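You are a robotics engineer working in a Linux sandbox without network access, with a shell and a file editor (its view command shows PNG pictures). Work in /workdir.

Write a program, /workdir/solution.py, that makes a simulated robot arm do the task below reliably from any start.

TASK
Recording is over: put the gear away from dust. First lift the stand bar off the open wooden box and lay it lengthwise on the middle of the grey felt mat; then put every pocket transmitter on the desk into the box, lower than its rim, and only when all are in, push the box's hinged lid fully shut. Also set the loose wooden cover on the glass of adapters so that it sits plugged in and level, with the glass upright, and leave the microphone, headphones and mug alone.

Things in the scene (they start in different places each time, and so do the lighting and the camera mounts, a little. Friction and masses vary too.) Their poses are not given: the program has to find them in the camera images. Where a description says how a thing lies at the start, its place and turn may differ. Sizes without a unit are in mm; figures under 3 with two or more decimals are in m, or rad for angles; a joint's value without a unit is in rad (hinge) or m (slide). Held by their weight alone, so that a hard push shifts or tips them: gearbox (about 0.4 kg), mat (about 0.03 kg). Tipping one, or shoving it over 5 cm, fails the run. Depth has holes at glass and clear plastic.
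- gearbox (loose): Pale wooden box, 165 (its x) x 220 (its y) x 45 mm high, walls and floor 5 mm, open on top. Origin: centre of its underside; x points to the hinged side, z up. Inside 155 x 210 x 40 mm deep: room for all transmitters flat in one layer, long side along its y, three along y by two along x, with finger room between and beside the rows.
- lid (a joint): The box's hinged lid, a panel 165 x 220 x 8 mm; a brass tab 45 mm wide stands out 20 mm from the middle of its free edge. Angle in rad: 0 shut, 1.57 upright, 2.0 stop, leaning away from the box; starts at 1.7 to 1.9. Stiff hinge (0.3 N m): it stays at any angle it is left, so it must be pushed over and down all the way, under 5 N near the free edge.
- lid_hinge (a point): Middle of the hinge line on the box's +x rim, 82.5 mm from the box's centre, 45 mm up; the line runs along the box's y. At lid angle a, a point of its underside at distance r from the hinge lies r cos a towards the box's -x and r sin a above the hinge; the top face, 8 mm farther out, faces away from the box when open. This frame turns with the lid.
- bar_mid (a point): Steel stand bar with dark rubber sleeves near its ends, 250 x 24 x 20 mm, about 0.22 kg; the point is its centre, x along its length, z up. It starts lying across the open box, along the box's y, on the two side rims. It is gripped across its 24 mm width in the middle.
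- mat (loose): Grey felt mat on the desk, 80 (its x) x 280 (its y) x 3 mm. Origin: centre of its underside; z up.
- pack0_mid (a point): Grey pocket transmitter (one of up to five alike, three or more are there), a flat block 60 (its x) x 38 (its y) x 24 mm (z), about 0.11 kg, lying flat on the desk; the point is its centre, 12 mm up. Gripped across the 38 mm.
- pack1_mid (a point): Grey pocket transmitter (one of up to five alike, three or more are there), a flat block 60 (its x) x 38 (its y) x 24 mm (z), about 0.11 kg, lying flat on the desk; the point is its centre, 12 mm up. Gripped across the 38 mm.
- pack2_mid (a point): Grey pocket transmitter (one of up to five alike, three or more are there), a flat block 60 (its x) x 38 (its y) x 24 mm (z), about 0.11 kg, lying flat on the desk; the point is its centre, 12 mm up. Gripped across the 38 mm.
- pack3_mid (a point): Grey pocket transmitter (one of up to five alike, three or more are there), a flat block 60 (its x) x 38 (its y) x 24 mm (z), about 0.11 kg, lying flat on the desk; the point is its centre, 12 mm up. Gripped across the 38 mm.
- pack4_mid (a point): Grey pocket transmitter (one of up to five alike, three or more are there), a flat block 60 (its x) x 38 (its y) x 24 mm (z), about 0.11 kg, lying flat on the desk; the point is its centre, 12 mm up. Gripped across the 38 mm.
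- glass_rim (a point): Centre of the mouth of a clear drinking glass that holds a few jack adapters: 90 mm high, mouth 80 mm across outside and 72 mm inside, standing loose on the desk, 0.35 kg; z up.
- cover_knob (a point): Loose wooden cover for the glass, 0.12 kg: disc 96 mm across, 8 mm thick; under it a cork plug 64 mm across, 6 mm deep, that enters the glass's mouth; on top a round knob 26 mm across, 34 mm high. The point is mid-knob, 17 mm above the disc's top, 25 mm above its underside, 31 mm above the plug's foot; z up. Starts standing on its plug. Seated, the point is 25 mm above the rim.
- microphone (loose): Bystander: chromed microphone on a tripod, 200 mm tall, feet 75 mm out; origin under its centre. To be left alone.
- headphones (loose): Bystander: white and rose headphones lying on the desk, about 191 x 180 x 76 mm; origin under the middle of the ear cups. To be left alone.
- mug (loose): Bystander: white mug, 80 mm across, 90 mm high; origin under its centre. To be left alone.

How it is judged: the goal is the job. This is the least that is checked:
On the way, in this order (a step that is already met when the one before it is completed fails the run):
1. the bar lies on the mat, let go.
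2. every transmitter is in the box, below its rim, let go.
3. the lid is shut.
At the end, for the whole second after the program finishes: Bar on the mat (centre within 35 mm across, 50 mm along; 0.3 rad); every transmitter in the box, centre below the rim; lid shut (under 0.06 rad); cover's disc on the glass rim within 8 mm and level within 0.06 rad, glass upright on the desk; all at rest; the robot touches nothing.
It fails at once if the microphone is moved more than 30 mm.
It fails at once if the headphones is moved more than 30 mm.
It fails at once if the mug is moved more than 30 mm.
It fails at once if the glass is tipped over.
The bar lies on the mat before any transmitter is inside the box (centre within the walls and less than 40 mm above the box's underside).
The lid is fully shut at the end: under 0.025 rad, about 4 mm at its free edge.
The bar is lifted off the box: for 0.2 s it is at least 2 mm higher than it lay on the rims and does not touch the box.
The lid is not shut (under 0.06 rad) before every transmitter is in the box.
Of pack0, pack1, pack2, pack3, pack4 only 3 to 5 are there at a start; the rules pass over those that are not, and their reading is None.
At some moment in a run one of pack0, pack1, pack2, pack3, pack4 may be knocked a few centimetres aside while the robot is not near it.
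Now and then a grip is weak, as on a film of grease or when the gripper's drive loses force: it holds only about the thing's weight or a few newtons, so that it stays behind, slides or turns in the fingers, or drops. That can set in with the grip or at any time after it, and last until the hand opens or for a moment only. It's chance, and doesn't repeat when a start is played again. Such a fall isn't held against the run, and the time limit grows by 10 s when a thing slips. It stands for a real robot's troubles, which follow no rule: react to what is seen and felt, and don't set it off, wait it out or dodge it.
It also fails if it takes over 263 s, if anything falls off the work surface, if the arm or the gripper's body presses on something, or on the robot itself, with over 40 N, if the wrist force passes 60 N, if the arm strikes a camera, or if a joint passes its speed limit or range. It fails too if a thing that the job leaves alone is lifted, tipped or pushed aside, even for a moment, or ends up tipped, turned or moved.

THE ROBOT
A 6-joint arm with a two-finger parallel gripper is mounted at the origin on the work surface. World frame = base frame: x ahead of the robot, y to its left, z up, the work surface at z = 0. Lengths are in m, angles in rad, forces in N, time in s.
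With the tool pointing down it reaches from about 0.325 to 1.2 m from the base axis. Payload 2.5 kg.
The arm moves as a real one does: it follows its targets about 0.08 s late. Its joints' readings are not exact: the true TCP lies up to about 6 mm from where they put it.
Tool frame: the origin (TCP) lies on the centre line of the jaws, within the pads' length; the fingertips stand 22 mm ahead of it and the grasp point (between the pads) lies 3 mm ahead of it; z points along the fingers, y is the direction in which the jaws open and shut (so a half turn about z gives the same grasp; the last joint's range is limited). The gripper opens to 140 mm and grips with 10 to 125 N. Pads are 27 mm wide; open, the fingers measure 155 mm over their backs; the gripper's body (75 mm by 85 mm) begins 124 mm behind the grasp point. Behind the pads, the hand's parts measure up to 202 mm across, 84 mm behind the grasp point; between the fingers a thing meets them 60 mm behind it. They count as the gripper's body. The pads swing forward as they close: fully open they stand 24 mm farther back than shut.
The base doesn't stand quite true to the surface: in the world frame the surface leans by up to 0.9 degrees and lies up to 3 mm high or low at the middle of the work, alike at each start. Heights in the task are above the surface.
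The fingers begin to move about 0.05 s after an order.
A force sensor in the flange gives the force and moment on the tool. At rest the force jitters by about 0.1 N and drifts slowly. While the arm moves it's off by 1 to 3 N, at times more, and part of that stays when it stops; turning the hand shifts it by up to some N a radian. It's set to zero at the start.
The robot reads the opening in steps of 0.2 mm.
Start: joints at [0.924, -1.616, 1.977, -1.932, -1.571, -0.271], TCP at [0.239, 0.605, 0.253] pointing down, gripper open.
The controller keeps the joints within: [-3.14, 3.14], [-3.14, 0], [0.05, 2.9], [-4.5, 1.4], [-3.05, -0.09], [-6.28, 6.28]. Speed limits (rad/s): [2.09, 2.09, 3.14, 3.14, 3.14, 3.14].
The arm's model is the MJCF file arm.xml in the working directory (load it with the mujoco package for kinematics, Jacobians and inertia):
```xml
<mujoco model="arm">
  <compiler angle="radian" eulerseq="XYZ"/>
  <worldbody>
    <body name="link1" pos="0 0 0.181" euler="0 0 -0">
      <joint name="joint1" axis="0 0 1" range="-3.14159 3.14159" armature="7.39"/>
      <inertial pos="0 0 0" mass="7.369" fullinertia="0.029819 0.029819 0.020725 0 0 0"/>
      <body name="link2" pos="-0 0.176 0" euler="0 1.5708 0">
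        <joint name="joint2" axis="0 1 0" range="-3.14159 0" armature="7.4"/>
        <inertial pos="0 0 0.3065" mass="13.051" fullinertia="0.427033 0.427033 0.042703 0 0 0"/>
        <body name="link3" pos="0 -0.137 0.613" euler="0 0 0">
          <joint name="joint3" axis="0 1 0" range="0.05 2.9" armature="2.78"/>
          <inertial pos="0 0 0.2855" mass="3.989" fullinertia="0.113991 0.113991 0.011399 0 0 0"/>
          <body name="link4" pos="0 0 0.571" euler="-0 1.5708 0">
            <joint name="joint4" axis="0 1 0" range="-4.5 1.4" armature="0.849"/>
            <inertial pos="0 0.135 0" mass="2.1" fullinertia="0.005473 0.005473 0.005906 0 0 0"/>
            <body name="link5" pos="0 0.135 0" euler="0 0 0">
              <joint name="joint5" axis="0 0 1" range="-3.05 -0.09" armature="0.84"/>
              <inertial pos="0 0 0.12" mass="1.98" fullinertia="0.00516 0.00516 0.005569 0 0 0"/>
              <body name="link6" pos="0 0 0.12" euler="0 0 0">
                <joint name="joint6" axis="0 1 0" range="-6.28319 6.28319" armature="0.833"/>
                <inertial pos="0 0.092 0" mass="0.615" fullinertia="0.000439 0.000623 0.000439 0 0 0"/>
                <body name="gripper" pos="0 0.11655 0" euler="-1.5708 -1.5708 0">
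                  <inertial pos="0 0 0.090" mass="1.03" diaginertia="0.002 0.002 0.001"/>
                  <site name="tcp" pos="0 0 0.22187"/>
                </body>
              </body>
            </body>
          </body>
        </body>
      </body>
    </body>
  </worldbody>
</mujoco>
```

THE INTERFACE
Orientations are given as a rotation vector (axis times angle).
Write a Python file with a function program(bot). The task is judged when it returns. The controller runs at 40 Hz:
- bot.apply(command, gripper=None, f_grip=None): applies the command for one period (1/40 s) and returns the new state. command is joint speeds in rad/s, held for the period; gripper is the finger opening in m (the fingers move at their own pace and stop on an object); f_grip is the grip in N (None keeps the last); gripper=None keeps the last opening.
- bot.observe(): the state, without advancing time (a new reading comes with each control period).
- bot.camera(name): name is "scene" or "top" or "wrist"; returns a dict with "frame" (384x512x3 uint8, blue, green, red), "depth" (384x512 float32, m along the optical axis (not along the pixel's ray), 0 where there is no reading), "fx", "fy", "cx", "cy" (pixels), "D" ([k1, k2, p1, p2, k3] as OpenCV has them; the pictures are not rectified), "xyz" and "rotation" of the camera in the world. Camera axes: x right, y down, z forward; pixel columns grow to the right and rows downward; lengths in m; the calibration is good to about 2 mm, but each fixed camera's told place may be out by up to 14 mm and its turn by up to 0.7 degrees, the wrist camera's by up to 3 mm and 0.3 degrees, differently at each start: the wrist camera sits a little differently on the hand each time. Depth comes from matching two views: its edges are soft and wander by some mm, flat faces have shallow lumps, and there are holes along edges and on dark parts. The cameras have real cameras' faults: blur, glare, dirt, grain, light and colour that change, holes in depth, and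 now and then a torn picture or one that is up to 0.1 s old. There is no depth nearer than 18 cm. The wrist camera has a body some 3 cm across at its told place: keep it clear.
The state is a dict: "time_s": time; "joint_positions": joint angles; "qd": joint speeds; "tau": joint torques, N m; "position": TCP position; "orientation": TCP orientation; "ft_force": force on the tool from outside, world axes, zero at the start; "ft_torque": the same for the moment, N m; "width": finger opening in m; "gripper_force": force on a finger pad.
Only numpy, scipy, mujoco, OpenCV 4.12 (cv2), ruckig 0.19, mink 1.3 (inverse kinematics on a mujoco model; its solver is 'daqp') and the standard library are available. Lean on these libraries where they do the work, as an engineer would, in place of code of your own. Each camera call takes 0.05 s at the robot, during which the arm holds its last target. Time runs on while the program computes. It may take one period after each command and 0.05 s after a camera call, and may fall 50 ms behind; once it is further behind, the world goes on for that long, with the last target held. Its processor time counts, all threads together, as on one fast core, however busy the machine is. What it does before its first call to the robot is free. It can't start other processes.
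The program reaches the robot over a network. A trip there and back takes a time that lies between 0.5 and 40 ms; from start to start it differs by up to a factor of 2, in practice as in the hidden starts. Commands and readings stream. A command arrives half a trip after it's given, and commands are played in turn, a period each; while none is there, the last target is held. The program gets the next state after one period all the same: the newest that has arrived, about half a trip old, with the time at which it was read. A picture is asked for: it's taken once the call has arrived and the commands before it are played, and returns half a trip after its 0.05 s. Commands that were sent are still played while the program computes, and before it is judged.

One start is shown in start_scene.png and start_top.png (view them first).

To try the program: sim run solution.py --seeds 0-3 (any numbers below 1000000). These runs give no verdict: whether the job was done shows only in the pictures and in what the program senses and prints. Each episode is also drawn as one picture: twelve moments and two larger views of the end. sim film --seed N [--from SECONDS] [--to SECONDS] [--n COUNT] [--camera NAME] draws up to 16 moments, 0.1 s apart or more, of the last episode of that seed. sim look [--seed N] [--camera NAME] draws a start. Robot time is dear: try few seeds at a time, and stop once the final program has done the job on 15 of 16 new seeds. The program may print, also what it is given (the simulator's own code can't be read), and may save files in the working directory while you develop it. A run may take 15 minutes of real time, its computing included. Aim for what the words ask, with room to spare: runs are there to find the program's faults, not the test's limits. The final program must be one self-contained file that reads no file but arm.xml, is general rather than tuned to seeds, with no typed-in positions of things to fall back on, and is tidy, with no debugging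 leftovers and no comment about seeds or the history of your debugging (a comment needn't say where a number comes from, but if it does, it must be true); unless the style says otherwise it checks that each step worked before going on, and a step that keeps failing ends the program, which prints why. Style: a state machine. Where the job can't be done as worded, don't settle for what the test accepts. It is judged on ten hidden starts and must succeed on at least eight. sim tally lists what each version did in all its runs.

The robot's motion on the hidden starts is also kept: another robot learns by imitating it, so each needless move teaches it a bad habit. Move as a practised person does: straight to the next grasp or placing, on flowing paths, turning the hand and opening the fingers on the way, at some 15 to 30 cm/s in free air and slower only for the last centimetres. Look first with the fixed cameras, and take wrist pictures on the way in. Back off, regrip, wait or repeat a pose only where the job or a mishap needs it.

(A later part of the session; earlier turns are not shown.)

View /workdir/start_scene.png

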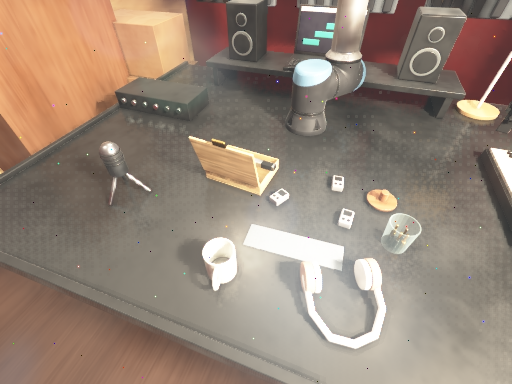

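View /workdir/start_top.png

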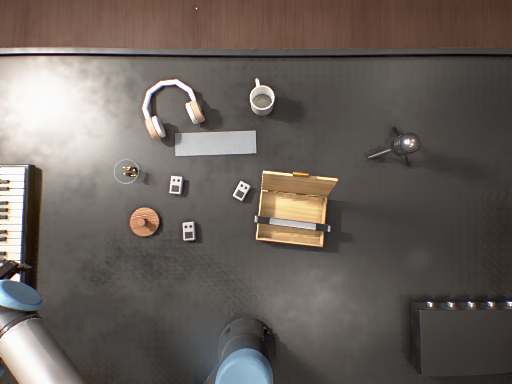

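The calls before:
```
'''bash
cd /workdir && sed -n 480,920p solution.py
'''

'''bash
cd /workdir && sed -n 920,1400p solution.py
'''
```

```text


def solid_holes(view):
    """The depth image's large holes, with whatever shows inside them filled in."""
    mask = cv2.morphologyEx(np.uint8(view.holes), cv2.MORPH_OPEN, np.ones((2, 2), np.uint8))
    mask = cv2.morphologyEx(mask, cv2.MORPH_CLOSE, cv2.getStructuringElement(cv2.MORPH_ELLIPSE, (7, 7)))
    outlines = cv2.findContours(mask, cv2.RETR_EXTERNAL, cv2.CHAIN_APPROX_SIMPLE)[0]
    return np.float32(cv2.drawContours(mask, outlines, -1, 1, cv2.FILLED))


def find_glass(views):
    """The glass is where each view has a depth hole from the desk up to the rim's height."""
    grid, hulls = WORK_AREA, []
    for view in views:
        mask = solid_holes(view)
        hulls.append(np.min([np.nan_to_num(view.sample(mask, grid.xy, h)) for h in (0.015, 0.05, 0.08)], 0))
    return grid.best(*grid.match(2 * np.mean(hulls, 0) - 1, (0.9 * GLASS[0],), 0.020), GLASS_H, GLASS)


def find_mat(views):
    """The mat is a flat strip, lighter than the desk round it."""
    grid, contrast = WORK_AREA, []
    for view in views:
        grey = cv2.GaussianBlur(view.picture["frame"].min(2), (3, 3), 0).astype(np.float32)
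        light = np.uint8(np.nan_to_num(view.sample(grey, grid.xy, MAT[2])))
        flat = ~(view.sample(view.height, grid.xy, MAT[2]) > 0.015)
        contrast.append(flat * np.tanh((np.float32(light) - cv2.medianBlur(light, 49)) / 25))
    evidence = np.mean(contrast, 0)
    rough = grid.best(*grid.match(evidence, MAT, 0.016, half_turn(24)), MAT[2], MAT)
    yaws = rough.yaw + np.linspace(-0.075, 0.075, 7)
    return grid.best(*grid.match(evidence, MAT, 0.012, yaws, depth=0.012), MAT[2], MAT)


def find_clutter(views, things):
    """Points on all that stands on the desk besides these things."""
    points = np.vstack([view.points(0.018, 0.22, step=0.018) for view in views])
    points = points[np.min([thing.distance(points) for thing in things], 0) > 0.025]
    labels = clumps(points, 0.010)
    return thinned(points[np.bincount(labels)[labels] > 30], 0.008)


def measure(view, thing):
    """Measure closely the top face of a thing that the wrist camera sees about here."""
    reach = np.linalg.norm(thing.size[:2]) / 2 + 0.015
    points = view.points(0.008, max(0.08, thing.top + 0.025), thing.xy, reach)
    grid = Grid(thing.xy, reach, 0.0015 if reach < 0.1 else 0.002)
    for _ in range(2):
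        depth = -thing.distance(points)
        face = points[(depth > 0.006) & (depth < 0.025)] - np.r_[thing.xy, 0]
        if len(face) < 30:
            return replace(thing, score=0.0)
        plane = fit_plane(face, np.abs(face[:, 2] - np.percentile(face[:, 2], 65)) < 0.008)
        thing = replace(thing, top=plane[2], slope=np.clip(plane[:2], -1, 1))
        thing = grid.refine(view.level(grid, thing.height(grid.xy), 0.006, 0.006), thing)
    return thing


def locate(view, near, radius, faces, height=None):
    """The thing nearest to a spot that has one of these faces up, or None; its height may be known."""
    grid = Grid(near, radius + faces[0][0] / 2 + 0.015, 0.005 if BAR in faces else 0.003)
    evidence, found = view.level(grid, height, 0.010, 0.020) if height else view.raised(grid), []
    for size in faces:
        yaws = half_turn({BAR: 30, DISC: 1}.get(size, 12))
        peaks = grid.peaks(*grid.match(evidence, size, 0.012, yaws), height or 0, size, 0.25)
        peaks = [peak for peak in peaks if np.linalg.norm(peak.xy - near) < radius]
        for peak in sorted(peaks, key=lambda peak: np.linalg.norm(peak.xy - near) - 0.1 * peak.score)[:3]:
            thing = measure(view, peak)
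            if size in PACK_FACES and thing.top < size[2] - 0.005:
                continue
            if thing.score > 0.85:
                return thing
            found.append(thing)
    return max((thing for thing in found if thing.score > 0.55), key=lambda thing: thing.score, default=None)


def locate_toppled_cover(points):
    """The middle of the cover's disc and the direction of its knob, if these points are the cover."""
    if len(points) < 200:
        return None
    plane = fit_plane(points, np.ones(len(points), bool))
    axes = Rotation.align_vectors([np.r_[-plane[:2], 1]], [[0, 0, 1]])[0].as_matrix()
    local = (points - [0, 0, plane[2]]) @ axes
    face = local[np.abs(local[:, 2]) < PLUG_H, :2]
    face = face[np.linalg.norm(face - np.median(face, axis=0), axis=1) < 0.7 * DISC[0]]
    if len(face) < 200:
        return None
    middle, radius = cv2.minEnclosingCircle(np.float32(face))
    if abs(radius - DISC[0] / 2) > 0.008:
        return None
    knob_up = np.sum((np.linalg.norm(local[:, :2] - middle, axis=1) < KNOB[0]) & (local[:, 2] > KNOB_H / 2)) > 20
    return axes @ np.r_[middle, -DISC_T / 2] + [0, 0, plane[2]], axes[:, 2] * (1 if knob_up else -1)


def locate_glass(view, near):
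    """Seen from above its mouth, the glass is a round hole in the depth image."""
    grid = Grid(near, 0.085, 0.0015)
    hole = np.nan_to_num(view.sample(solid_holes(view) * ~view.hidden, grid.xy, GLASS_H)) > 0
    evidence = np.where(hole, 1, np.minimum(view.level(grid, GLASS_H, 0.030, 0), 0))
    glass = grid.refine(evidence, grid.best(*grid.match(evidence, GLASS, 0.012), GLASS_H, GLASS))
    return glass if glass.score > 0.7 else None


# ---------------------------------------------------------------- the arm

def hand_rotation(yaw, pitch, roll):
    """Pitch leans the hand away from its x axis; roll leans it to the right of it."""
    return Rotation.from_euler("ZXY", [yaw, np.pi + roll, pitch]).as_matrix()


class Axis:
    """One coordinate, moving to its goal within limits of speed, acceleration and jerk."""

    def __init__(self, speed, acceleration, jerk):
        self.planner, self.plan, self.next = ruckig.Ruckig(1, DT), ruckig.InputParameter(1), ruckig.OutputParameter(1)
        self.plan.max_velocity, self.plan.max_acceleration, self.plan.max_jerk = [speed], [acceleration], [jerk]
        self.restart(0.0)

    at = property(lambda self: self.plan.current_position[0])
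    speed = property(lambda self: self.plan.current_velocity[0])
    goal = property(lambda self: self.plan.target_position[0])

    def restart(self, at):
        self.plan.current_position = self.plan.target_position = [at]
        self.plan.current_velocity = self.plan.target_velocity = self.plan.current_acceleration = [0.0]
        self.plan.control_interface = ruckig.ControlInterface.Position
        self.time_left = 0.0

    def aim(self, goal, speed=None, end_speed=0.0):
        if abs(goal - self.goal) > 1e-6:
            self.plan.target_position, self.plan.target_velocity, self.time_left = [goal], [end_speed], np.inf
        if speed:
            self.plan.max_velocity = [speed]

    def shift(self, by):
        self.plan.current_position, self.plan.target_position = [self.at + by], [self.goal + by]

    def brake(self):
        self.plan.control_interface, self.plan.target_velocity = ruckig.ControlInterface.Velocity, [0.0]

    def step(self):
        if self.time_left > 0:
            self.planner.update(self.plan, self.next)
            self.next.pass_to_input(self.plan)
            self.time_left = max(self.next.trajectory.duration - self.next.time, 0.0)


class Arm:
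    """Jerk-limited motion of the fingertips.

    The pose (x, y, z, yaw, pitch, roll) is the sum of six free axes and of the way
    gone along a curve.  So a rise, a crossing, a correction and a descent can
    overlap and flow into each other.
    """

    def __init__(self, bot):
        self.bot, self.state = bot, bot.observe()
        model = mujoco.MjModel.from_xml_path("arm.xml")
        self.joints = mink.Configuration(model, np.array(self.state["joint_positions"]))
        self.task = mink.FrameTask("tcp", "site", position_cost=1.0, orientation_cost=1.0)
        self.limits = [mink.ConfigurationLimit(model),
                       mink.VelocityLimit(model, {f"joint{i}": 1.6 if i < 3 else 2.6 for i in range(1, 7)})]
        self.lift, self.way = Axis(FREE, 1.1, 8.0), Axis(FREE, 0.8, 5.0)
        self.axes = [Axis(0.15, 0.9, 7.0), Axis(0.15, 0.9, 7.0), self.lift,
                     Axis(1.0, 5.0, 40.0), Axis(0.8, 3.0, 25.0), Axis(0.8, 3.0, 25.0)]
        rotation = Rotation.from_rotvec(self.state["orientation"]).as_matrix()
        self.restart(np.r_[self.sensed_tip(), bearing(rotation[:, 0]), 0, 0])
        self.desk = None
        self.opening = self.state["width"]
        self.held = None                # the width of what is in the fingers
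        self.forces = deque([self.state["ft_force"]], maxlen=12)

    def sensed_tip(self):
        return self.state["position"] + Rotation.from_rotvec(self.state["orientation"]).apply([0, 0, TIP])

    def restart(self, pose):
        for axis, at in zip([*self.axes, self.way], [*pose, 0.0]):
            axis.restart(at)
        self.lengths, self.curve = np.zeros(1), np.zeros((1, 6))

    def gone(self):
        return np.array([np.interp(self.way.at, self.lengths, column) for column in self.curve.T])

    @property
    def pose(self):
        return self.gone() + [axis.at for axis in self.axes]

    @property
    def place(self):
        return self.desk.place(self.pose[:3])

    def to_go(self):
        return self.way.goal - self.way.at

    def time_left(self, but=None):
        return max(axis.time_left for axis in [*self.axes, self.way] if axis is not but)

    def pace(self, speed):
        self.way.aim(self.way.goal, speed)

    def aim(self, xy=None, h=None, yaw=None, pitch=None, speed=None, end_speed=0.0):
        """Change parts of the goal; the speeds are the vertical ones."""
        goal = self.curve[-1] + [axis.goal for axis in self.axes]
        place = self.desk.place(goal[:3])
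        goal[:3] = self.desk.world(place[:2] if xy is None else xy, place[2] if h is None else h)
        goal[3:] = goal[3] if yaw is None else yaw, goal[4] if pitch is None else pitch, 0.0
        for axis, at in zip(self.axes, goal - self.curve[-1]):
            axis.aim(at, *((speed, end_speed) if axis is self.lift else ()))

    def follow(self, xy, speed, h=0.0, yaw=0.0, roll=0.0):
        """Set out along a curve, taken relative to its first point."""
        for axis, by in zip(self.axes, self.gone()):
            axis.shift(by)
        h, *turns = np.broadcast_arrays(h, yaw, 0.0, roll, xy[:, 0])[:4]
        curve = np.column_stack([self.desk.world(xy, h), *turns])
        self.curve = curve - curve[0]
        steps = np.linalg.norm(np.diff(self.curve, axis=0) * [1, 1, 1, 0.14, 0.14, 0.14], axis=1)
        self.lengths = np.r_[0, np.cumsum(steps + 1e-9)]
        self.way.restart(0.0)
        self.way.aim(self.lengths[-1], speed)

    def step(self):
        for axis in [*self.axes, self.way]:
            axis.step()
        pose = self.pose
        rotation = hand_rotation(*pose[3:])
        self.task.set_target(mink.SE3.from_rotation_and_translation(
            mink.SO3.from_matrix(rotation), pose[:3] - TIP * rotation[:, 2]))
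        speeds = mink.solve_ik(self.joints, [self.task], DT, "daqp", damping=1e-6, limits=self.limits)
        self.joints.integrate_inplace(speeds, DT)
        self.state = self.bot.apply(speeds, self.opening, GRIP)
        self.forces.append(self.state["ft_force"])

    def run(self, done=lambda: False, bump=14.0):
        """Move until the condition holds or the goal is reached, feeling for bumps and for the load."""
        while not done() and self.time_left() > 0:
            # Turning the hand shifts the sideways readings, so they count for less.
            x, y, z = self.forces[-1] - self.forces[0]
            if len(self.forces) == self.forces.maxlen and max(0.6 * np.hypot(x, y), z) > bump:
                self.stop_short()
                raise Mishap("the hand ran into something")
            if self.held and self.state["width"] < self.held - 0.003:
                if self.lift.speed < 0:
                    self.lift.restart(self.lift.at + self.sensed_tip()[2] - self.pose[2])
                raise Mishap("it slipped in the fingers")
            self.step()

    def settle(self, periods):
        """Hold still while a contact's force dies away."""
        for _ in range(periods):
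            self.forces.clear()
            self.step()

    def stop_short(self):
        """Take the target back to where the lagging arm really is."""
        self.restart(np.r_[self.sensed_tip(), self.pose[3:]])
        self.settle(3)

    def brake(self):
        """Come to rest, and feel whether the load is still there."""
        for axis in [*self.axes, self.way]:
            axis.brake()
        while self.time_left() > 0:
            self.step()
        self.restart(self.pose)
        if self.held:
            width = self.close()
            self.held = width if width > EMPTY else None

    def touch_down(self, expected, lowest, force=5.0):
        """Go down until something pushes back, creeping for the last millimetres; say whether it did."""
        rest = np.median(self.forces, axis=0)[2]

        def pushed(limit=force):
            return self.forces[-1][2] > rest + limit

        for above, run_up, speed, end_speed in ((0.033, 0.008, DOWN, SLOW), (0.003, 0.002, SLOW, CREEP)):
            if self.place[2] > expected + above + run_up and not pushed(2 * force):
                self.aim(h=expected + above, speed=speed, end_speed=-end_speed)
                self.run(lambda: self.lift.time_left == 0 or pushed(2 * force))
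        self.aim(h=lowest, speed=CREEP)
        self.run(pushed)
        felt = pushed()
        if felt:
            self.stop_short()
        return felt

    def close(self):
        """Shut the fingers until they stop; give the opening."""
        self.opening = 0.0
        widths = deque(maxlen=3)
        for period in range(40):
            self.settle(1)
            widths.append(self.state["width"])
            if period > 5 and np.ptp(widths) < 0.0005 or widths[-1] < EMPTY:
                break
        return self.state["width"]

    def let_go(self):
        self.opening, self.held = self.state["width"] + LET_GO, None
        self.settle(4)


# ---------------------------------------------------------------- the job

@dataclass
class Grasp:
    xy: np.ndarray
    h: float
    yaw: float
    pitch: float
    span: float             # the thing's width between the pads
    room: float
    load: Load
    gap: float = np.inf     # between the hand and its neighbours

    @property
    def opening(self):
        return self.span + self.room


def plan_grasp(thing, points, facing):
    """The most ordinary grasp of a block that leaves the fingers room, else the roomiest."""
    length, width, thickness = thing.size
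    points = points[np.hypot(*(points[:, :2] - thing.xy).T) < 0.18]
    turns, shifts = ((0,), (0, 0.015, -0.015, 0.03, -0.03)) if thing.size == BAR else ((0, np.pi / 2), (0, 0.011, -0.011))
    # Gripped well aslant, a transmitter that stands on end falls flat when it is set down.
    pitches = (-0.65, 0.65) if thing.size == PACK_ON_END else (0, -0.25, 0.25)
    bites = (min(thickness, PACK[2]) - 0.005, 0.012)
    grasps = []
    for pitch, turn, bite, shift, room in product(pitches, turns, bites, shifts, (FINGER_ROOM, 0.013)):
        along, across = (width, length) if turn else (length, width)
        yaw = nearest_turn(thing.yaw + turn, facing)
        xy = thing.xy + shift * heading(yaw)
        h = max(thing.height(xy) - bite, 0.005) + 0.014 * abs(np.sin(pitch))
        load = Load(along, across, thickness, h - thing.height(xy) + thickness, np.array([-shift, 0]),
                    np.tan(pitch) - thing.slope @ heading(yaw))
        gap = clearance(points, xy, h, yaw, across + room, pitch=pitch)
        grasps.append(Grasp(xy, h, yaw, pitch, across, room, load, gap))
        if gap > 0.006:
            break
    return max(grasps, key=lambda grasp: grasp.gap)


def lid_stroke(box):
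    """Spots, heights, rolls and openings of the hand that take the lid from where it is to almost shut.

    A plain push on the leaning lid would drag the box across the desk.  So the
    fingers straddle its free edge, beside the tab, and turn it between them
    until it is well past upright; from there the rear finger alone pushes it
    down.  While the lid leans back they slide a little away from the hinge, so
    as not to wedge it; later towards it, which presses the box onto the desk.
    """
    over = 1.25
    lid = np.linspace(box.lid if box.lid > over else box.lid + 0.05, 0.04, 150)
    lean = (np.pi / 2 - over) * ease(lid, max(box.lid, np.pi / 2), over) * ease(lid, 0.2, over) * (box.lid > over)
    hand = np.pi / 2 - lean
    skew, bite = lid - hand, np.interp(lid, [0.7, 1.2, 1.66, 1.96], [0.044, 0.037, 0.034, 0.038])
    straddle = np.maximum(skew, 0)
    opening = ((LID_T + bite * np.sin(straddle)) / np.cos(straddle) + 0.0008 + 0.003 * ease(lid, 1.6, 1.35)
               + 0.068 * ease(skew, 0, -0.9))
    # In the plane across the hinge: towards the box's middle, and up.
    rear_tip = (BOX_X * heading(lid) + LID_T * heading(lid + np.pi / 2) - bite * heading(lid - straddle))
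    pads_back = (opening - 0.010) ** 2 / 0.8
    inward, up = rear_tip - opening / 2 * heading(hand + np.pi / 2) - pads_back * heading(hand)
    return box.spot(BOX_X / 2 - inward, np.full(len(lid), -0.047)), BOX_H + up, -lean, opening


class Job:
    """The state machine: each state is a method that returns the next state."""

    def __init__(self, bot):
        self.arm = Arm(bot)
        self.fixed = [Camera(bot, "top"), Camera(bot, "scene")]
        self.wrist = Camera(bot, "wrist")
        self.mount = None               # the wrist camera's pose in the tool's axes, from the fingertips
        self.aligned = False            # whether the fixed cameras have been checked against the wrist's
        self.box = self.bar = self.mat = self.cover = self.glass = self.clutter = self.first_cover_spot = None
        self.load = self.pack = None    # what is in the hand; the transmitter to fetch
        self.loose, self.stowed, self.total = [], [], 0
        self.put_off = []               # spots where no transmitter was found, or none could be grasped
        self.blocked = []               # outlines of spots in the box where something unseen was felt
        self.level = 0.0                # the height at which the last crossing was clear

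    def run(self):
        """A mishap with an empty hand leads to the state's remedy; a state that keeps failing ends the job."""
        remedies = {self.fetch_bar: self.seek_bar, self.lay_bar: self.seek_bar,
                    self.fetch_pack: self.seek_pack, self.stow_pack: self.seek_pack,
                    self.check_box: self.choose_pack, self.shut_lid: self.seek_lid, self.check_lid: self.seek_lid,
                    self.fetch_cover: self.seek_cover, self.seat_cover: self.seek_cover,
                    self.right_cover: self.seek_cover}
        state, visits, reason = self.survey, Counter(), "it doesn't have the wanted effect"
        while state:
            visits[state, len(self.stowed)] += 1
            if visits[state, len(self.stowed)] > TRIES:
                self.arm.brake()
                print(f"Giving up: {state.__name__} keeps failing ({reason}).")
                return
            try:
                state = state()
            except Mishap as mishap:
                reason = str(mishap)
                print(f"{self.arm.state['time_s']:.1f} s, {state.__name__}: {reason}")
                self.arm.brake()
                if not self.arm.held:
                    self.load, state = None, remedies.get(state, state)
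        print(f"Done: bar on the mat, {len(self.stowed)} transmitters in the box, lid shut, cover on the glass.")

    # -- seeing

    def look(self):
        """A wrist picture without the fingers in it; heights are counted from its desk from now on."""
        view = self.wrist.view()
        if self.mount is None:
            self.mount = hand_rotation(*self.arm.pose[3:]).T @ np.c_[view.rotation, view.origin - self.arm.sensed_tip()]
        view.hand = view.desk.place(view.origin - view.rotation @ self.mount[:, :3].T @ self.mount[:, 3])
        tool = cv2.transform(view.cloud, self.mount)
        outward = np.abs(tool[..., 1]) - self.arm.state["width"] / 2
        view.hide((np.abs(tool[..., 0]) < 0.022) & (outward > -0.004) & (outward < 0.040) & (tool[..., 2] < 0.004))
        self.arm.desk = view.desk
        return view

    def look_at_load(self):
        """A wrist picture that shows how the load sits in the fingers, and then leaves it out."""
        view, load, yaw = self.look(), self.load, self.arm.pose[3]
        size = DISC if load.length == DISC[0] else (load.length, load.width, load.thickness)
        top = view.hand[2] - load.below - load.tilt * load.offset[0] + load.thickness
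        seen = Thing(view.hand[:2] + turned(load.offset, yaw), yaw, top, size)
        if view.share_clear(replace(seen, top=top - 0.035)) > 0.5:
            self.arm.held = None
            raise Mishap("it is no longer in the fingers")
        seen = measure(view, seen)
        if seen.score > 0.6:
            load.offset = turned(seen.xy - view.hand[:2], -yaw) * [1, size == DISC]
            load.below = view.hand[2] - seen.height(view.hand[:2]) + load.thickness
            load.tilt = -seen.slope @ heading(yaw)
        else:
            # It has turned too far to be measured: allow for a low-hanging end.
            load.tilt = 0.05 / load.length
        print("load s%.2f b%.1f t%.2f" % (seen.score, load.below * 1e3, load.tilt), load.offset * 1e3, end="; ")
        high = view.height > view.hand[2] - load.hang() - 0.010
        high[high] = seen.distance(view.places[high]) < 0.015
```

```text
        high[high] = seen.distance(view.places[high]) < 0.015
        view.hide(high)
        return view

    def refit_box(self, view, lid_in_view=False):
        """A picture that doesn't show walls of both directions can't fix the box, and changes nothing."""
        box = fit_box(view, 0.035, self.box, 0.0025, lid_in_view)[0]
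        points = view.points(0.035, BOX_H + 0.005, box.xy, 0.15)
        from_corner = np.array([BOX_X, BOX_Y]) / 2 - np.abs(box.rim().local(points[box.distance(points) < 0.005]))
        if np.sum(from_corner > 0.010, axis=0).min() < 120:
            if not self.aligned:
                raise Mishap("the box is not where it was seen")
            return
        if not self.aligned:
            # The first close look shows by how much the fixed cameras' told places are out.
            shift, self.aligned = box.xy - self.box.xy, True
            for camera in self.fixed:
                camera.shift = camera.shift + shift
            for thing in (self.bar, self.mat, self.cover, self.glass, *self.loose):
                thing.xy = thing.xy + shift
            self.clutter[:, :2] += shift
        self.box = box

    def blank(self, view, *things, margin=0.006):
        """The view without the box and these things."""
        def known(points):
            return np.any([self.box.distance(points) < margin + WALL / 2]
                          + [(thing.distance(points) < margin) & (points[:, 2] < thing.top + margin)
                             for thing in things], 0)
        return view.flattened(known)

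    def is_clutter(self, thing):
        return np.sum(thing.distance(self.clutter) < 0) > 3 or self.glass.distance(thing.xy) < 0

    def obstacles(self, but=None):
        """Points on the top edges of everything known; the glass is taken a little too wide."""
        things = [self.box, self.bar, self.cover, replace(self.glass, size=(GLASS[0] + 0.010,)),
                  *self.loose, *self.stowed]
        if self.cover is not but:
            things.append(replace(self.cover, size=KNOB, top=self.cover.top + KNOB_H))
        return np.vstack([self.clutter] + [thing.outline() for thing in things if thing is not but])

    def grasp_in_view(self, view, thing, facing):
        """Plan a grasp among the low things that the picture shows and the tall ones that are known."""
        seen = view.points(0.010, 0.10, thing.xy, 0.09, step=0.005)
        known = self.obstacles(thing)
        points = np.vstack([thinned(seen), known[known[:, 2] > 0.040]])
        own = (thing.distance(points) < 0.008) & (points[:, 2] < thing.height(points[:, :2]) + 0.006)
        return plan_grasp(thing, points[~own], facing)

    # -- moving

    def cross(self, xy, yaw, lowest, but=None, opening=None, short=None, entry=None):
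        """Rise, cross and start sinking over a spot; return on the last millimetres, or this far short."""
        arm = self.arm
        opening = arm.opening if opening is None else opening
        curve, level = route(self.obstacles(but), np.r_[arm.place[:2], arm.pose[3]], np.r_[xy, yaw],
                             lowest, arm.held or opening, self.load, entry)
        distance, speed = np.linalg.norm(xy - arm.place[:2]), LADEN if self.load else FREE
        cruise = level + np.clip(0.25 * distance, 0.005, ARCH)
        arm.aim(h=cruise, speed=LADEN)
        arm.run(lambda: arm.place[2] + 0.10 * arm.lift.speed > level)
        arm.opening, self.level = opening, level
        arm.follow(curve[:, :2], speed, yaw=curve[:, 2])
        arm.aim(xy=xy, h=cruise, yaw=yaw, pitch=0, speed=EASY if arm.place[2] > cruise else LADEN)
        if short:
            arm.run(lambda: arm.to_go() < short + 0.045)
            arm.pace(EASY)
            arm.run(lambda: arm.to_go() < short)
        else:
            arm.run(lambda: arm.way.time_left < 0.40 and arm.place[2] > level)
            arm.aim(h=level, speed=EASY)
            arm.run(lambda: arm.time_left(but=arm.lift) < 0.13 and arm.place[2] < level + ARCH)

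    def line_up(self, xy, yaw, pitch=0.0):
        """Finish the crossing; return as soon as a descent would pass the clear level only in line."""
        arm = self.arm
        arm.aim(xy=xy, yaw=yaw, pitch=pitch)
        arm.pace(DOWN)
        arm.run(lambda: arm.time_left(but=arm.lift) < 0.18 + np.clip(arm.place[2] - self.level, 0, 0.06) / DOWN)

    def take(self, grasp):
        """Go down and grip; where room is short, feel the way past the thing's top."""
        arm, top = self.arm, grasp.h - grasp.load.below + grasp.load.thickness
        if grasp.gap < 0:
            raise Mishap("there is no room for the fingers")
        arm.opening = grasp.opening
        self.line_up(grasp.xy, grasp.yaw, grasp.pitch)
        if grasp.gap < 0.004 and arm.touch_down(top, top - 0.006):
            raise Mishap("a finger landed on something")
        arm.aim(h=grasp.h, speed=DOWN)
        arm.run()
        width = arm.close()
        print("take w%.1f g%.0f gap%.0f room%.0f" % (width * 1e3, arm.state["gripper_force"], grasp.gap * 1e3, grasp.room * 1e3), end="; ")
        if abs(width - grasp.span) > 0.007:
            raise Mishap("the fingers closed on nothing" if width < EMPTY else "the grip is askew")
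        arm.held, self.load = width, grasp.load

    def set_down(self, xy, yaw, surface, level_it):
        """Set the load's middle on a surface at this height and let go; give how high it came to rest."""
        arm, load = self.arm, self.load
        pitch = np.clip(np.arctan(load.tilt), -0.35, 0.35) if level_it and abs(load.tilt) > 0.04 else 0.0
        self.line_up(load.hand_for(xy, yaw) - load.below * np.sin(pitch) * heading(yaw), yaw, pitch)
        lead = PLUG_H if surface > BOX_H else 0.0
        felt = arm.touch_down(surface + lead + (load.below if pitch else load.hang()),
                              surface + max(load.below - 0.006, 0.001))
        print("down", felt, "%.1f" % (1e3 * (arm.place[2] - surface - load.below)))
        arm.let_go()
        self.load = None

    def back_off(self, h):
        """Get the open hand clear and look at what is below."""
        arm = self.arm
        arm.opening = max(arm.opening, 0.046 if arm.state["width"] < EMPTY else arm.state["width"] + LET_GO / 2)
        arm.aim(h=max(h, arm.place[2]), speed=LADEN)
        arm.run()
        arm.settle(int(abs(arm.state["width"] - arm.opening) / FINGER_SPEED / DT))
        return self.look()

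    # -- states: the survey

    def survey(self):
        self.look()
        views = [camera.view() for camera in self.fixed]
        self.box = find_box(views[0])
        self.fixed[1].shift = self.fixed[1].shift + self.box.xy - find_box(views[1]).xy
        views[1] = View(views[1].picture, self.fixed[1])
        self.mat, self.glass, self.cover = find_mat(views), find_glass(views), find_cover(views)
        self.bar = find_bar([self.blank(view, margin=0.010) for view in views], Grid(self.box.xy, 0.16, 0.005))
        self.loose = [pack for pack in find_packs(views, WORK_AREA, 0.62)
                      if min(thing.distance(pack.xy) for thing in (self.cover, self.bar, self.box.rim())) > 0.01]
        self.total = len(self.loose)
        for name, thing in (("mat", self.mat), ("glass", self.glass), ("cover", self.cover), ("bar", self.bar)):
            if thing.score < 0.2:
                raise Mishap(f"the {name} is not to be seen")
        if not 3 <= self.total <= 5:
            raise Mishap(f"{self.total} transmitters are seen")
        self.first_cover_spot = self.cover.xy
        self.clutter = find_clutter(views, [self.box, self.box.rim(), self.bar, self.glass, self.cover, *self.loose])
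        return self.fetch_bar

    # -- states: the bar

    def fetch_bar(self):
        yaw = nearest_turn(self.bar.yaw, np.clip(self.arm.pose[3], 0, np.pi))
        self.cross(self.bar.xy, yaw, max(self.bar.outline()[:, 2].max(), BOX_H) + 0.015, self.bar, BAR[1] + FINGER_ROOM)
        view = self.look()
        if self.box.rim().distance(self.bar.xy) < 0:
            self.refit_box(view, lid_in_view=True)
        bar = locate(self.blank(view), self.bar.xy, 0.05, [BAR])
        if not bar:
            raise Mishap("the bar is not where it was seen")
        self.bar = bar
        self.take(self.grasp_in_view(view, bar, yaw))
        return self.lay_bar

    def lay_bar(self):
        """Aim for the mat's middle, or as near to it as bystanders leave room for the hand."""
        load, points = self.load, self.obstacles(self.bar)
        yaw = nearest_turn(self.mat.yaw, self.arm.pose[3])

        def gap(xy):
            return clearance(points, load.hand_for(xy, yaw), MAT[2] + load.below, yaw, BAR[1] + LET_GO, load)

        spots = [self.mat.xy + turned([along, across], yaw)
                 for across, along in product((0, 0.008, -0.008, 0.016, -0.016), (0, 0.02, -0.02))]
        xy = max(spots, key=lambda xy: min(0.010, gap(xy)))
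        self.cross(load.hand_for(xy, yaw), yaw, BOX_H + 0.015 + load.hang(), self.bar)
        self.look_at_load()
        self.set_down(xy, yaw, MAT[2], level_it=True)
        self.bar = measure(self.look(), Thing(xy, yaw, MAT[2] + BAR[2], BAR))
        if not self.on_mat(self.bar):
            raise Mishap("the bar doesn't lie right on the mat")
        return self.choose_pack

    def on_mat(self, bar):
        along, across = np.abs(self.mat.local(bar.xy))
        return (bar.score > 0.5 and along < 0.030 and across < 0.022 and bar.top < MAT[2] + BAR[1] + 0.003
                and abs(nearest_turn(bar.yaw - self.mat.yaw, 0)) < 0.12)

    def seek_bar(self):
        bar = locate(self.blank(self.back_off(0.11)), self.arm.place[:2], 0.16, [BAR])
        if not bar:
            bar = find_bar([self.blank(camera.view(), margin=0.010) for camera in self.fixed], WORK_AREA)
        if bar.score < 0.25:
            raise Mishap("the bar is not to be seen")
        self.bar = bar
        return self.choose_pack if self.on_mat(bar) else self.fetch_bar

    # -- states: the transmitters

    def choose_pack(self):
        """See what is still on the desk; take the nearest transmitter that is easy to grasp."""
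        views = [self.blank(camera.view(), self.bar, self.cover, margin=0.010) for camera in self.fixed]
        missing = self.total - len(self.stowed)

        def tried(pack):
            return sum(pack.distance(xy) < 0 for xy in self.put_off)

        grids = [WORK_AREA]
        if self.loose:
            spots = np.array([pack.xy for pack in self.loose])
            grids.insert(0, Grid((spots.min(0) + spots.max(0)) / 2, np.ptp(spots, axis=0) / 2 + 0.11, WORK_AREA.cell))
        for grid in grids:
            seen = [pack for pack in find_packs(views, grid, 0.35)
                    if self.box.rim().distance(pack.xy) > 0 and not self.is_clutter(pack)
                    and (pack.score > 0.62 or not tried(pack))]
            if sum(pack.score > 0.62 for pack in seen) >= missing:
                break
        self.loose = [pack for rank, pack in enumerate(seen) if rank < missing or pack.score > 0.7]
        if not self.loose:
            return self.check_box

        def effort(pack):
            grasp = plan_grasp(pack, self.obstacles(pack), self.box.yaw + FACING)
            awkward = grasp.load.width > PACK[1] or grasp.gap < 0.006
            return pack.score < 0.62, tried(pack), awkward, np.linalg.norm(pack.xy - self.arm.place[:2])

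        self.pack = min(self.loose, key=effort)
        return self.fetch_pack

    def locate_pack(self, view, near, radius):
        """Make the transmitter nearest to a spot the one to fetch, if there is one."""
        pack = locate(self.blank(view, self.bar, self.cover, *self.stowed), near, radius, PACK_FACES)
        if not pack or self.is_clutter(pack):
            return None
        self.loose = [other for other in self.loose if other is not self.pack and pack.distance(other.xy) > 0]
        self.pack = pack
        return pack

    def fetch_pack(self):
        grasp = plan_grasp(self.pack, self.obstacles(self.pack), self.box.yaw + FACING)
        self.cross(grasp.xy, grasp.yaw, max(BOX_H, self.pack.top) + 0.015, self.pack, grasp.opening)
        view = self.look()
        if not self.locate_pack(view, self.pack.xy, 0.075):
            self.put_off.append(self.pack.xy)
            raise Mishap("the transmitter is not where it was seen")
        if np.linalg.norm(self.pack.xy - view.hand[:2]) > 0.025:
            return self.fetch_pack
        grasp = self.grasp_in_view(view, self.pack, self.arm.pose[3])
        if grasp.gap < 0 and self.loose:
            self.put_off.append(self.pack.xy)
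            return self.choose_pack
        self.take(grasp)
        return self.stow_pack

    def slot_gap(self, points, xy, yaw, load):
        return clearance(points, load.hand_for(xy, yaw), WALL + load.below, yaw, load.width + LET_GO, load)

    def free_slots(self, points, load):
        """Clear spots for a transmitter lying along the box's x, farthest first, each with the hand's yaw."""
        box, slots = self.box, []
        for y in np.sign(box.rim().local(self.mat.xy)[1]) * np.array(SLOT_Y):
            if load.width > load.length:
                slots.append((box.spot(-0.008, y), nearest_turn(box.yaw + np.pi / 2, self.arm.pose[3])))
            else:
                slots += [(box.spot(x, y), box.yaw + np.pi) for x in SLOT_X]
        return [slot for slot in slots if self.slot_gap(points, *slot, load) > 0.002]

    def plan_slot(self, *also):
        """The next slot or, if a fallen transmitter blocks them all, the roomiest spot."""
        points = np.vstack([self.obstacles(), *self.blocked, *also])
        points = points[np.hypot(*(points[:, :2] - self.box.xy).T) < 0.20]
        slots = self.free_slots(points, self.load)
        if slots:
            return slots[0]
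        slots = [(self.box.spot(x, y), self.box.yaw + turn) for x, y, turn
                 in product(np.linspace(-0.042, 0.042, 11), np.linspace(-0.072, 0.072, 17), (np.pi, np.pi / 2))]
        slot = max(slots, key=lambda slot: self.slot_gap(points, *slot, self.load))
        if self.slot_gap(points, *slot, self.load) < 0:
            raise Mishap("no room is left in the box")
        return slot

    def track_stowed(self, view):
        """Find again a transmitter that has been knocked about in the box."""
        for i, pack in enumerate(self.stowed):
            if view.share_clear(pack, margin=-0.004) > 0.1:
                others = self.stowed[:i] + self.stowed[i + 1:]
                self.stowed[i] = locate(self.blank(view, *others), pack.xy, 0.07, PACK_FACES) or pack

    def stow_pack(self):
        """Come in from the box's side, so that the slot can be seen before the hand hides it."""
        arm, load = self.arm, self.load
        xy, yaw = self.plan_slot()
        aside = turned(arm.place[:2] - xy, -self.box.yaw) * [0, 1]
        entry = xy + turned(0.6 * aside, self.box.yaw) if abs(aside[1]) > 0.12 else None
        self.cross(load.hand_for(xy, yaw), yaw, BOX_H + 0.015 + load.hang(), short=0.09, entry=entry)
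        view = self.look_at_load()
        self.refit_box(view)
        self.track_stowed(view)
        seen = view.points(WALL + 0.015, BOX_H + 0.025, self.box.xy, 0.14, step=0.004)
        xy, yaw = self.plan_slot(thinned(seen[self.box.rim().distance(seen) < -0.011]))
        needed = Thing(xy, yaw, WALL + PACK[2], (load.length, load.width + 0.016))
        print("clear %.2f" % view.share_clear(needed), self.box.rim().local(xy) * 1e3, end="; ")
        if view.share_clear(needed) < 0.8:
            self.line_up(load.hand_for(xy, yaw), yaw)
            if arm.touch_down(needed.top + load.hang(), needed.top - 0.002):
                self.blocked.append(replace(needed, size=(0.02, 0.02)).outline())
                raise Mishap("something lies in the slot")
        self.set_down(xy, yaw, WALL, level_it=False)
        pack = measure(self.look(), Thing(xy, yaw, WALL + load.thickness, (load.length, load.width, load.thickness)))
        if pack.score < 0.4 or not self.box.holds(pack):
            raise Mishap("the transmitter doesn't lie flat in the box")
        self.stowed.append(pack)
        return self.choose_pack

    def seek_pack(self):
        view = self.back_off(0.10)
        if not self.locate_pack(view, view.hand[:2], 0.12):
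            return self.inspect_box if self.box.rim().distance(view.hand) < 0.06 else self.choose_pack
        if not self.box.holds(self.pack):
            return self.fetch_pack
        self.stowed.append(self.pack)
        return self.make_room

    def count_stowed(self, view):
        """Note the transmitters that are in the box; give one that lies over its rim, or None."""
        view, grid = self.blank(view, self.bar, margin=0.008), Grid(self.box.xy, 0.14, 0.003)
        flat = grid.match(view.level(grid, WALL + PACK[2], 0.008, 0.008), PACK, 0.010, half_turn(12))
        packs = [measure(view, peak) for peak in grid.peaks(*flat, WALL + PACK[2], PACK, 0.7)
                 if self.box.rim().distance(peak.xy) < 0]
        while len(packs) < self.total:
            pack = locate(self.blank(view, *packs, margin=0.004), self.box.xy, 0.13, PACK_FACES)
            if not pack:
                break
            packs.append(pack)
        self.stowed, self.blocked = [pack for pack in packs if self.box.holds(pack)], []
        return next((pack for pack in packs if not self.box.holds(pack) and not self.is_clutter(pack)), None)

    def inspect_box(self):
        """A transmitter fell out of sight near the box: look into it from higher up."""
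        self.cross(self.box.spot(0.03, 0.0), self.box.yaw + np.pi, 0.17, opening=0.0)
        self.arm.run()
        view = self.look()
        self.refit_box(view)
        self.pack = self.count_stowed(view)
        return self.fetch_pack if self.pack else self.make_room

    def make_room(self):
        """If a transmitter that fell into the box leaves too few slots for the rest, lay it anew."""
        def free(but=None):
            return len(self.free_slots(self.obstacles(but), Load(*PACK, 0.005)))

        if free() < self.total - len(self.stowed):
            movable = [pack for pack in self.stowed if plan_grasp(pack, self.obstacles(pack), self.arm.pose[3]).gap > 0.002]
            self.pack = max(movable, key=free, default=None)
            if self.pack and free(self.pack) > free() + 1:
                self.stowed = [pack for pack in self.stowed if pack is not self.pack]
                return self.fetch_pack
        return self.choose_pack

    # -- states: the lid

    def reach_over_lid(self):
        xy, _, _, opening = lid_stroke(self.box)
        top = BOX_H + LID_T + (BOX_X + TAB) * np.sin(min(self.box.lid, np.pi / 2))
        self.cross(xy[0], self.box.yaw + np.pi / 2, top + 0.004, opening=opening[0] + FINGER_ROOM)

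    def check_box(self):
        """On the way over the lid, see that all transmitters are in and none stands above the rim."""
        self.reach_over_lid()
        view = self.look()
        self.refit_box(view)
        self.pack = self.count_stowed(view)
        if self.pack:
            self.arm.brake()
            return self.fetch_pack
        if len(self.stowed) < self.total:
            raise Mishap(f"only {len(self.stowed)} of {self.total} transmitters are in the box")
        return self.shut_lid

    def shut_lid(self):
        arm = self.arm
        xy, h, roll, opening = lid_stroke(self.box)
        self.line_up(xy[0], self.box.yaw + np.pi / 2)
        arm.aim(h=h[0], speed=DOWN)
        arm.run(lambda: arm.time_left() < 0.12)
        arm.follow(xy, DOWN, h=h, roll=roll)

        def keep_fingers_in_step():
            arm.opening = np.interp(arm.way.at, arm.lengths, opening)
            return arm.to_go() < 0.001

        arm.run(keep_fingers_in_step, bump=35.0)
        felt = arm.touch_down(h[-1], h[-1] - 0.014)
        print("lid", felt, "%.1f" % (1e3 * (arm.place[2] - BOX_H - LID_T)), end="; ")
        return self.check_lid

    def check_lid(self):
        """The shut lid lies parallel to the desk, just over the rim."""
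        view, rim = self.look(), self.box.rim()
        lid = measure(view, replace(rim, top=BOX_H + LID_T, size=(BOX_X, BOX_Y)))
        print("lid", lid.slope @ heading(rim.yaw), "%.1f" % (lid.top * 1e3), "%.2f" % lid.score, "slide", rim.local(lid.xy) * 1e3)
        if lid.score < 0.3 or abs(lid.slope @ heading(rim.yaw)) > 0.015 or abs(lid.top - BOX_H - LID_T) > 0.004:
            raise Mishap("the lid is not shut")
        self.box.lid = 0.0
        return self.fetch_cover

    def seek_lid(self):
        view = self.back_off(0.25)
        fits = [fit_box(view, 0.035, replace(self.box, lid=lid), 0.004) for lid in np.linspace(0, 1.9, 9)]
        self.box = max(fits, key=lambda fit: fit[1])[0]
        self.reach_over_lid()
        return self.shut_lid

    # -- states: the cover

    def locate_cover(self, view, near, radius):
        """The cover's disc, lying about level on the glass or lower."""
        cover = locate(view, self.glass.xy, 0.05, [DISC], GLASS_H + DISC_T) or locate(view, near, radius, [DISC])
        return cover if cover and np.linalg.norm(cover.slope) < 0.4 else None

    def fetch_cover(self):
        """The wrist camera is turned towards the glass, so as to see it past the cover later."""
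        arm, way, opening = self.arm, self.glass.xy - self.cover.xy, KNOB[0] + FINGER_ROOM
        yaw = nearest_turn(bearing(way), 0.8 * arm.pose[3], 2 * np.pi) if np.linalg.norm(way) > 0.06 else arm.pose[3]
        self.cross(self.cover.xy, yaw, max(BOX_H + LID_T, self.cover.top + KNOB_H) + 0.015, self.cover, opening)
        cover = self.locate_cover(self.look(), self.cover.xy, 0.04)
        if not cover:
            raise Mishap("the cover is not where it was seen")
        self.cover = cover
        over_disc = 0.006 + 0.03 * np.linalg.norm(cover.slope)
        load = Load(DISC[0], DISC[0], DISC_T + PLUG_H, DISC_T + PLUG_H + over_disc)
        self.take(Grasp(cover.xy - cover.slope * KNOB_H / 2, cover.top + over_disc, yaw, 0, KNOB[0], FINGER_ROOM, load))
        return self.seat_cover

    def seat_cover(self):
        """The glass is measured just before the cover comes to hide it."""
        arm, yaw, lowest = self.arm, self.arm.pose[3], GLASS_H + 0.012 + self.load.hang()
        distance = np.linalg.norm(arm.place[:2] - self.glass.xy)
        if distance < 0.098 and arm.place[2] < GLASS_H / 2:
            # It lies under the glass's flaring wall, and must be drawn clear as it rises.
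            arm.aim(xy=self.glass.xy - 0.098 * heading(yaw))
        if distance > 0.085:
            self.cross(self.glass.xy, yaw, lowest, self.cover, short=0.085)
        else:
            self.cross(self.glass.xy - 0.085 * heading(yaw), yaw, lowest, self.cover)
        glass = locate_glass(self.look_at_load(), self.glass.xy)
        if not glass:
            raise Mishap("the glass is not where it was seen")
        self.glass = glass
        self.set_down(glass.xy, yaw, GLASS_H - PLUG_H, level_it=True)
        return self.seek_cover

    def seek_cover(self):
        """The job ends once the cover is seen level and right down on the glass."""
        view = self.back_off(GLASS_H + DISC_T + KNOB_H + 0.025)
        cover = self.locate_cover(view, view.hand[:2], 0.14)
        if not cover:
            cover = find_cover([self.blank(camera.view(), self.bar) for camera in self.fixed])
            if cover.score < 0.6 or self.is_clutter(cover):
                return self.right_cover
        print("cover s%.2f top%.1f" % (cover.score, cover.top * 1e3), cover.slope, (cover.xy - self.glass.xy) * 1e3)
        self.cover = cover
        if abs(cover.top - GLASS_H - DISC_T) < 0.004 and np.linalg.norm(cover.slope) < 0.03:
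            return None
        return self.fetch_cover

    def right_cover(self):
        """Grip a toppled cover across its disc, stand it aslant where it first lay, and let it tip onto its plug."""
        arm, yaw = self.arm, self.arm.pose[3]
        self.cross(self.glass.xy - 0.16 * heading(yaw), yaw, GLASS_H + 0.04, opening=KNOB[0] + FINGER_ROOM)
        arm.run()
        view = self.blank(self.look(), self.bar)
        if cover := self.locate_cover(view, view.hand[:2], 0.14):
            self.cover = cover
            return self.fetch_cover
        points = view.points(0.008, 0.11, self.glass.xy, 0.20, step=0.008)
        points = points[self.glass.distance(points) > -0.005]
        labels = clumps(points, 0.012)
        found = next(filter(None, (locate_toppled_cover(points[labels == label]) for label in set(labels))), None)
        print("toppled", found)
        if not found:
            raise Mishap("the cover is not to be seen")
        middle, knob = found
        tilt, radius, bite = np.arccos(knob[2]), DISC[0] / 2, 0.018
        pitch = max(tilt - 1.0, 0) / 2
        yaw = nearest_turn(bearing(-knob), np.pi / 2, 2 * np.pi)
        xy, h = middle[:2] + bite * np.sin(pitch) * heading(yaw), max(middle[2] - bite * np.cos(pitch), 0.004)
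        self.cross(xy, yaw, GLASS_H + 0.04, opening=DISC[0] + FINGER_ROOM)
        gap = clearance(self.obstacles(self.cover), xy, h, yaw, arm.opening, pitch=pitch)
```

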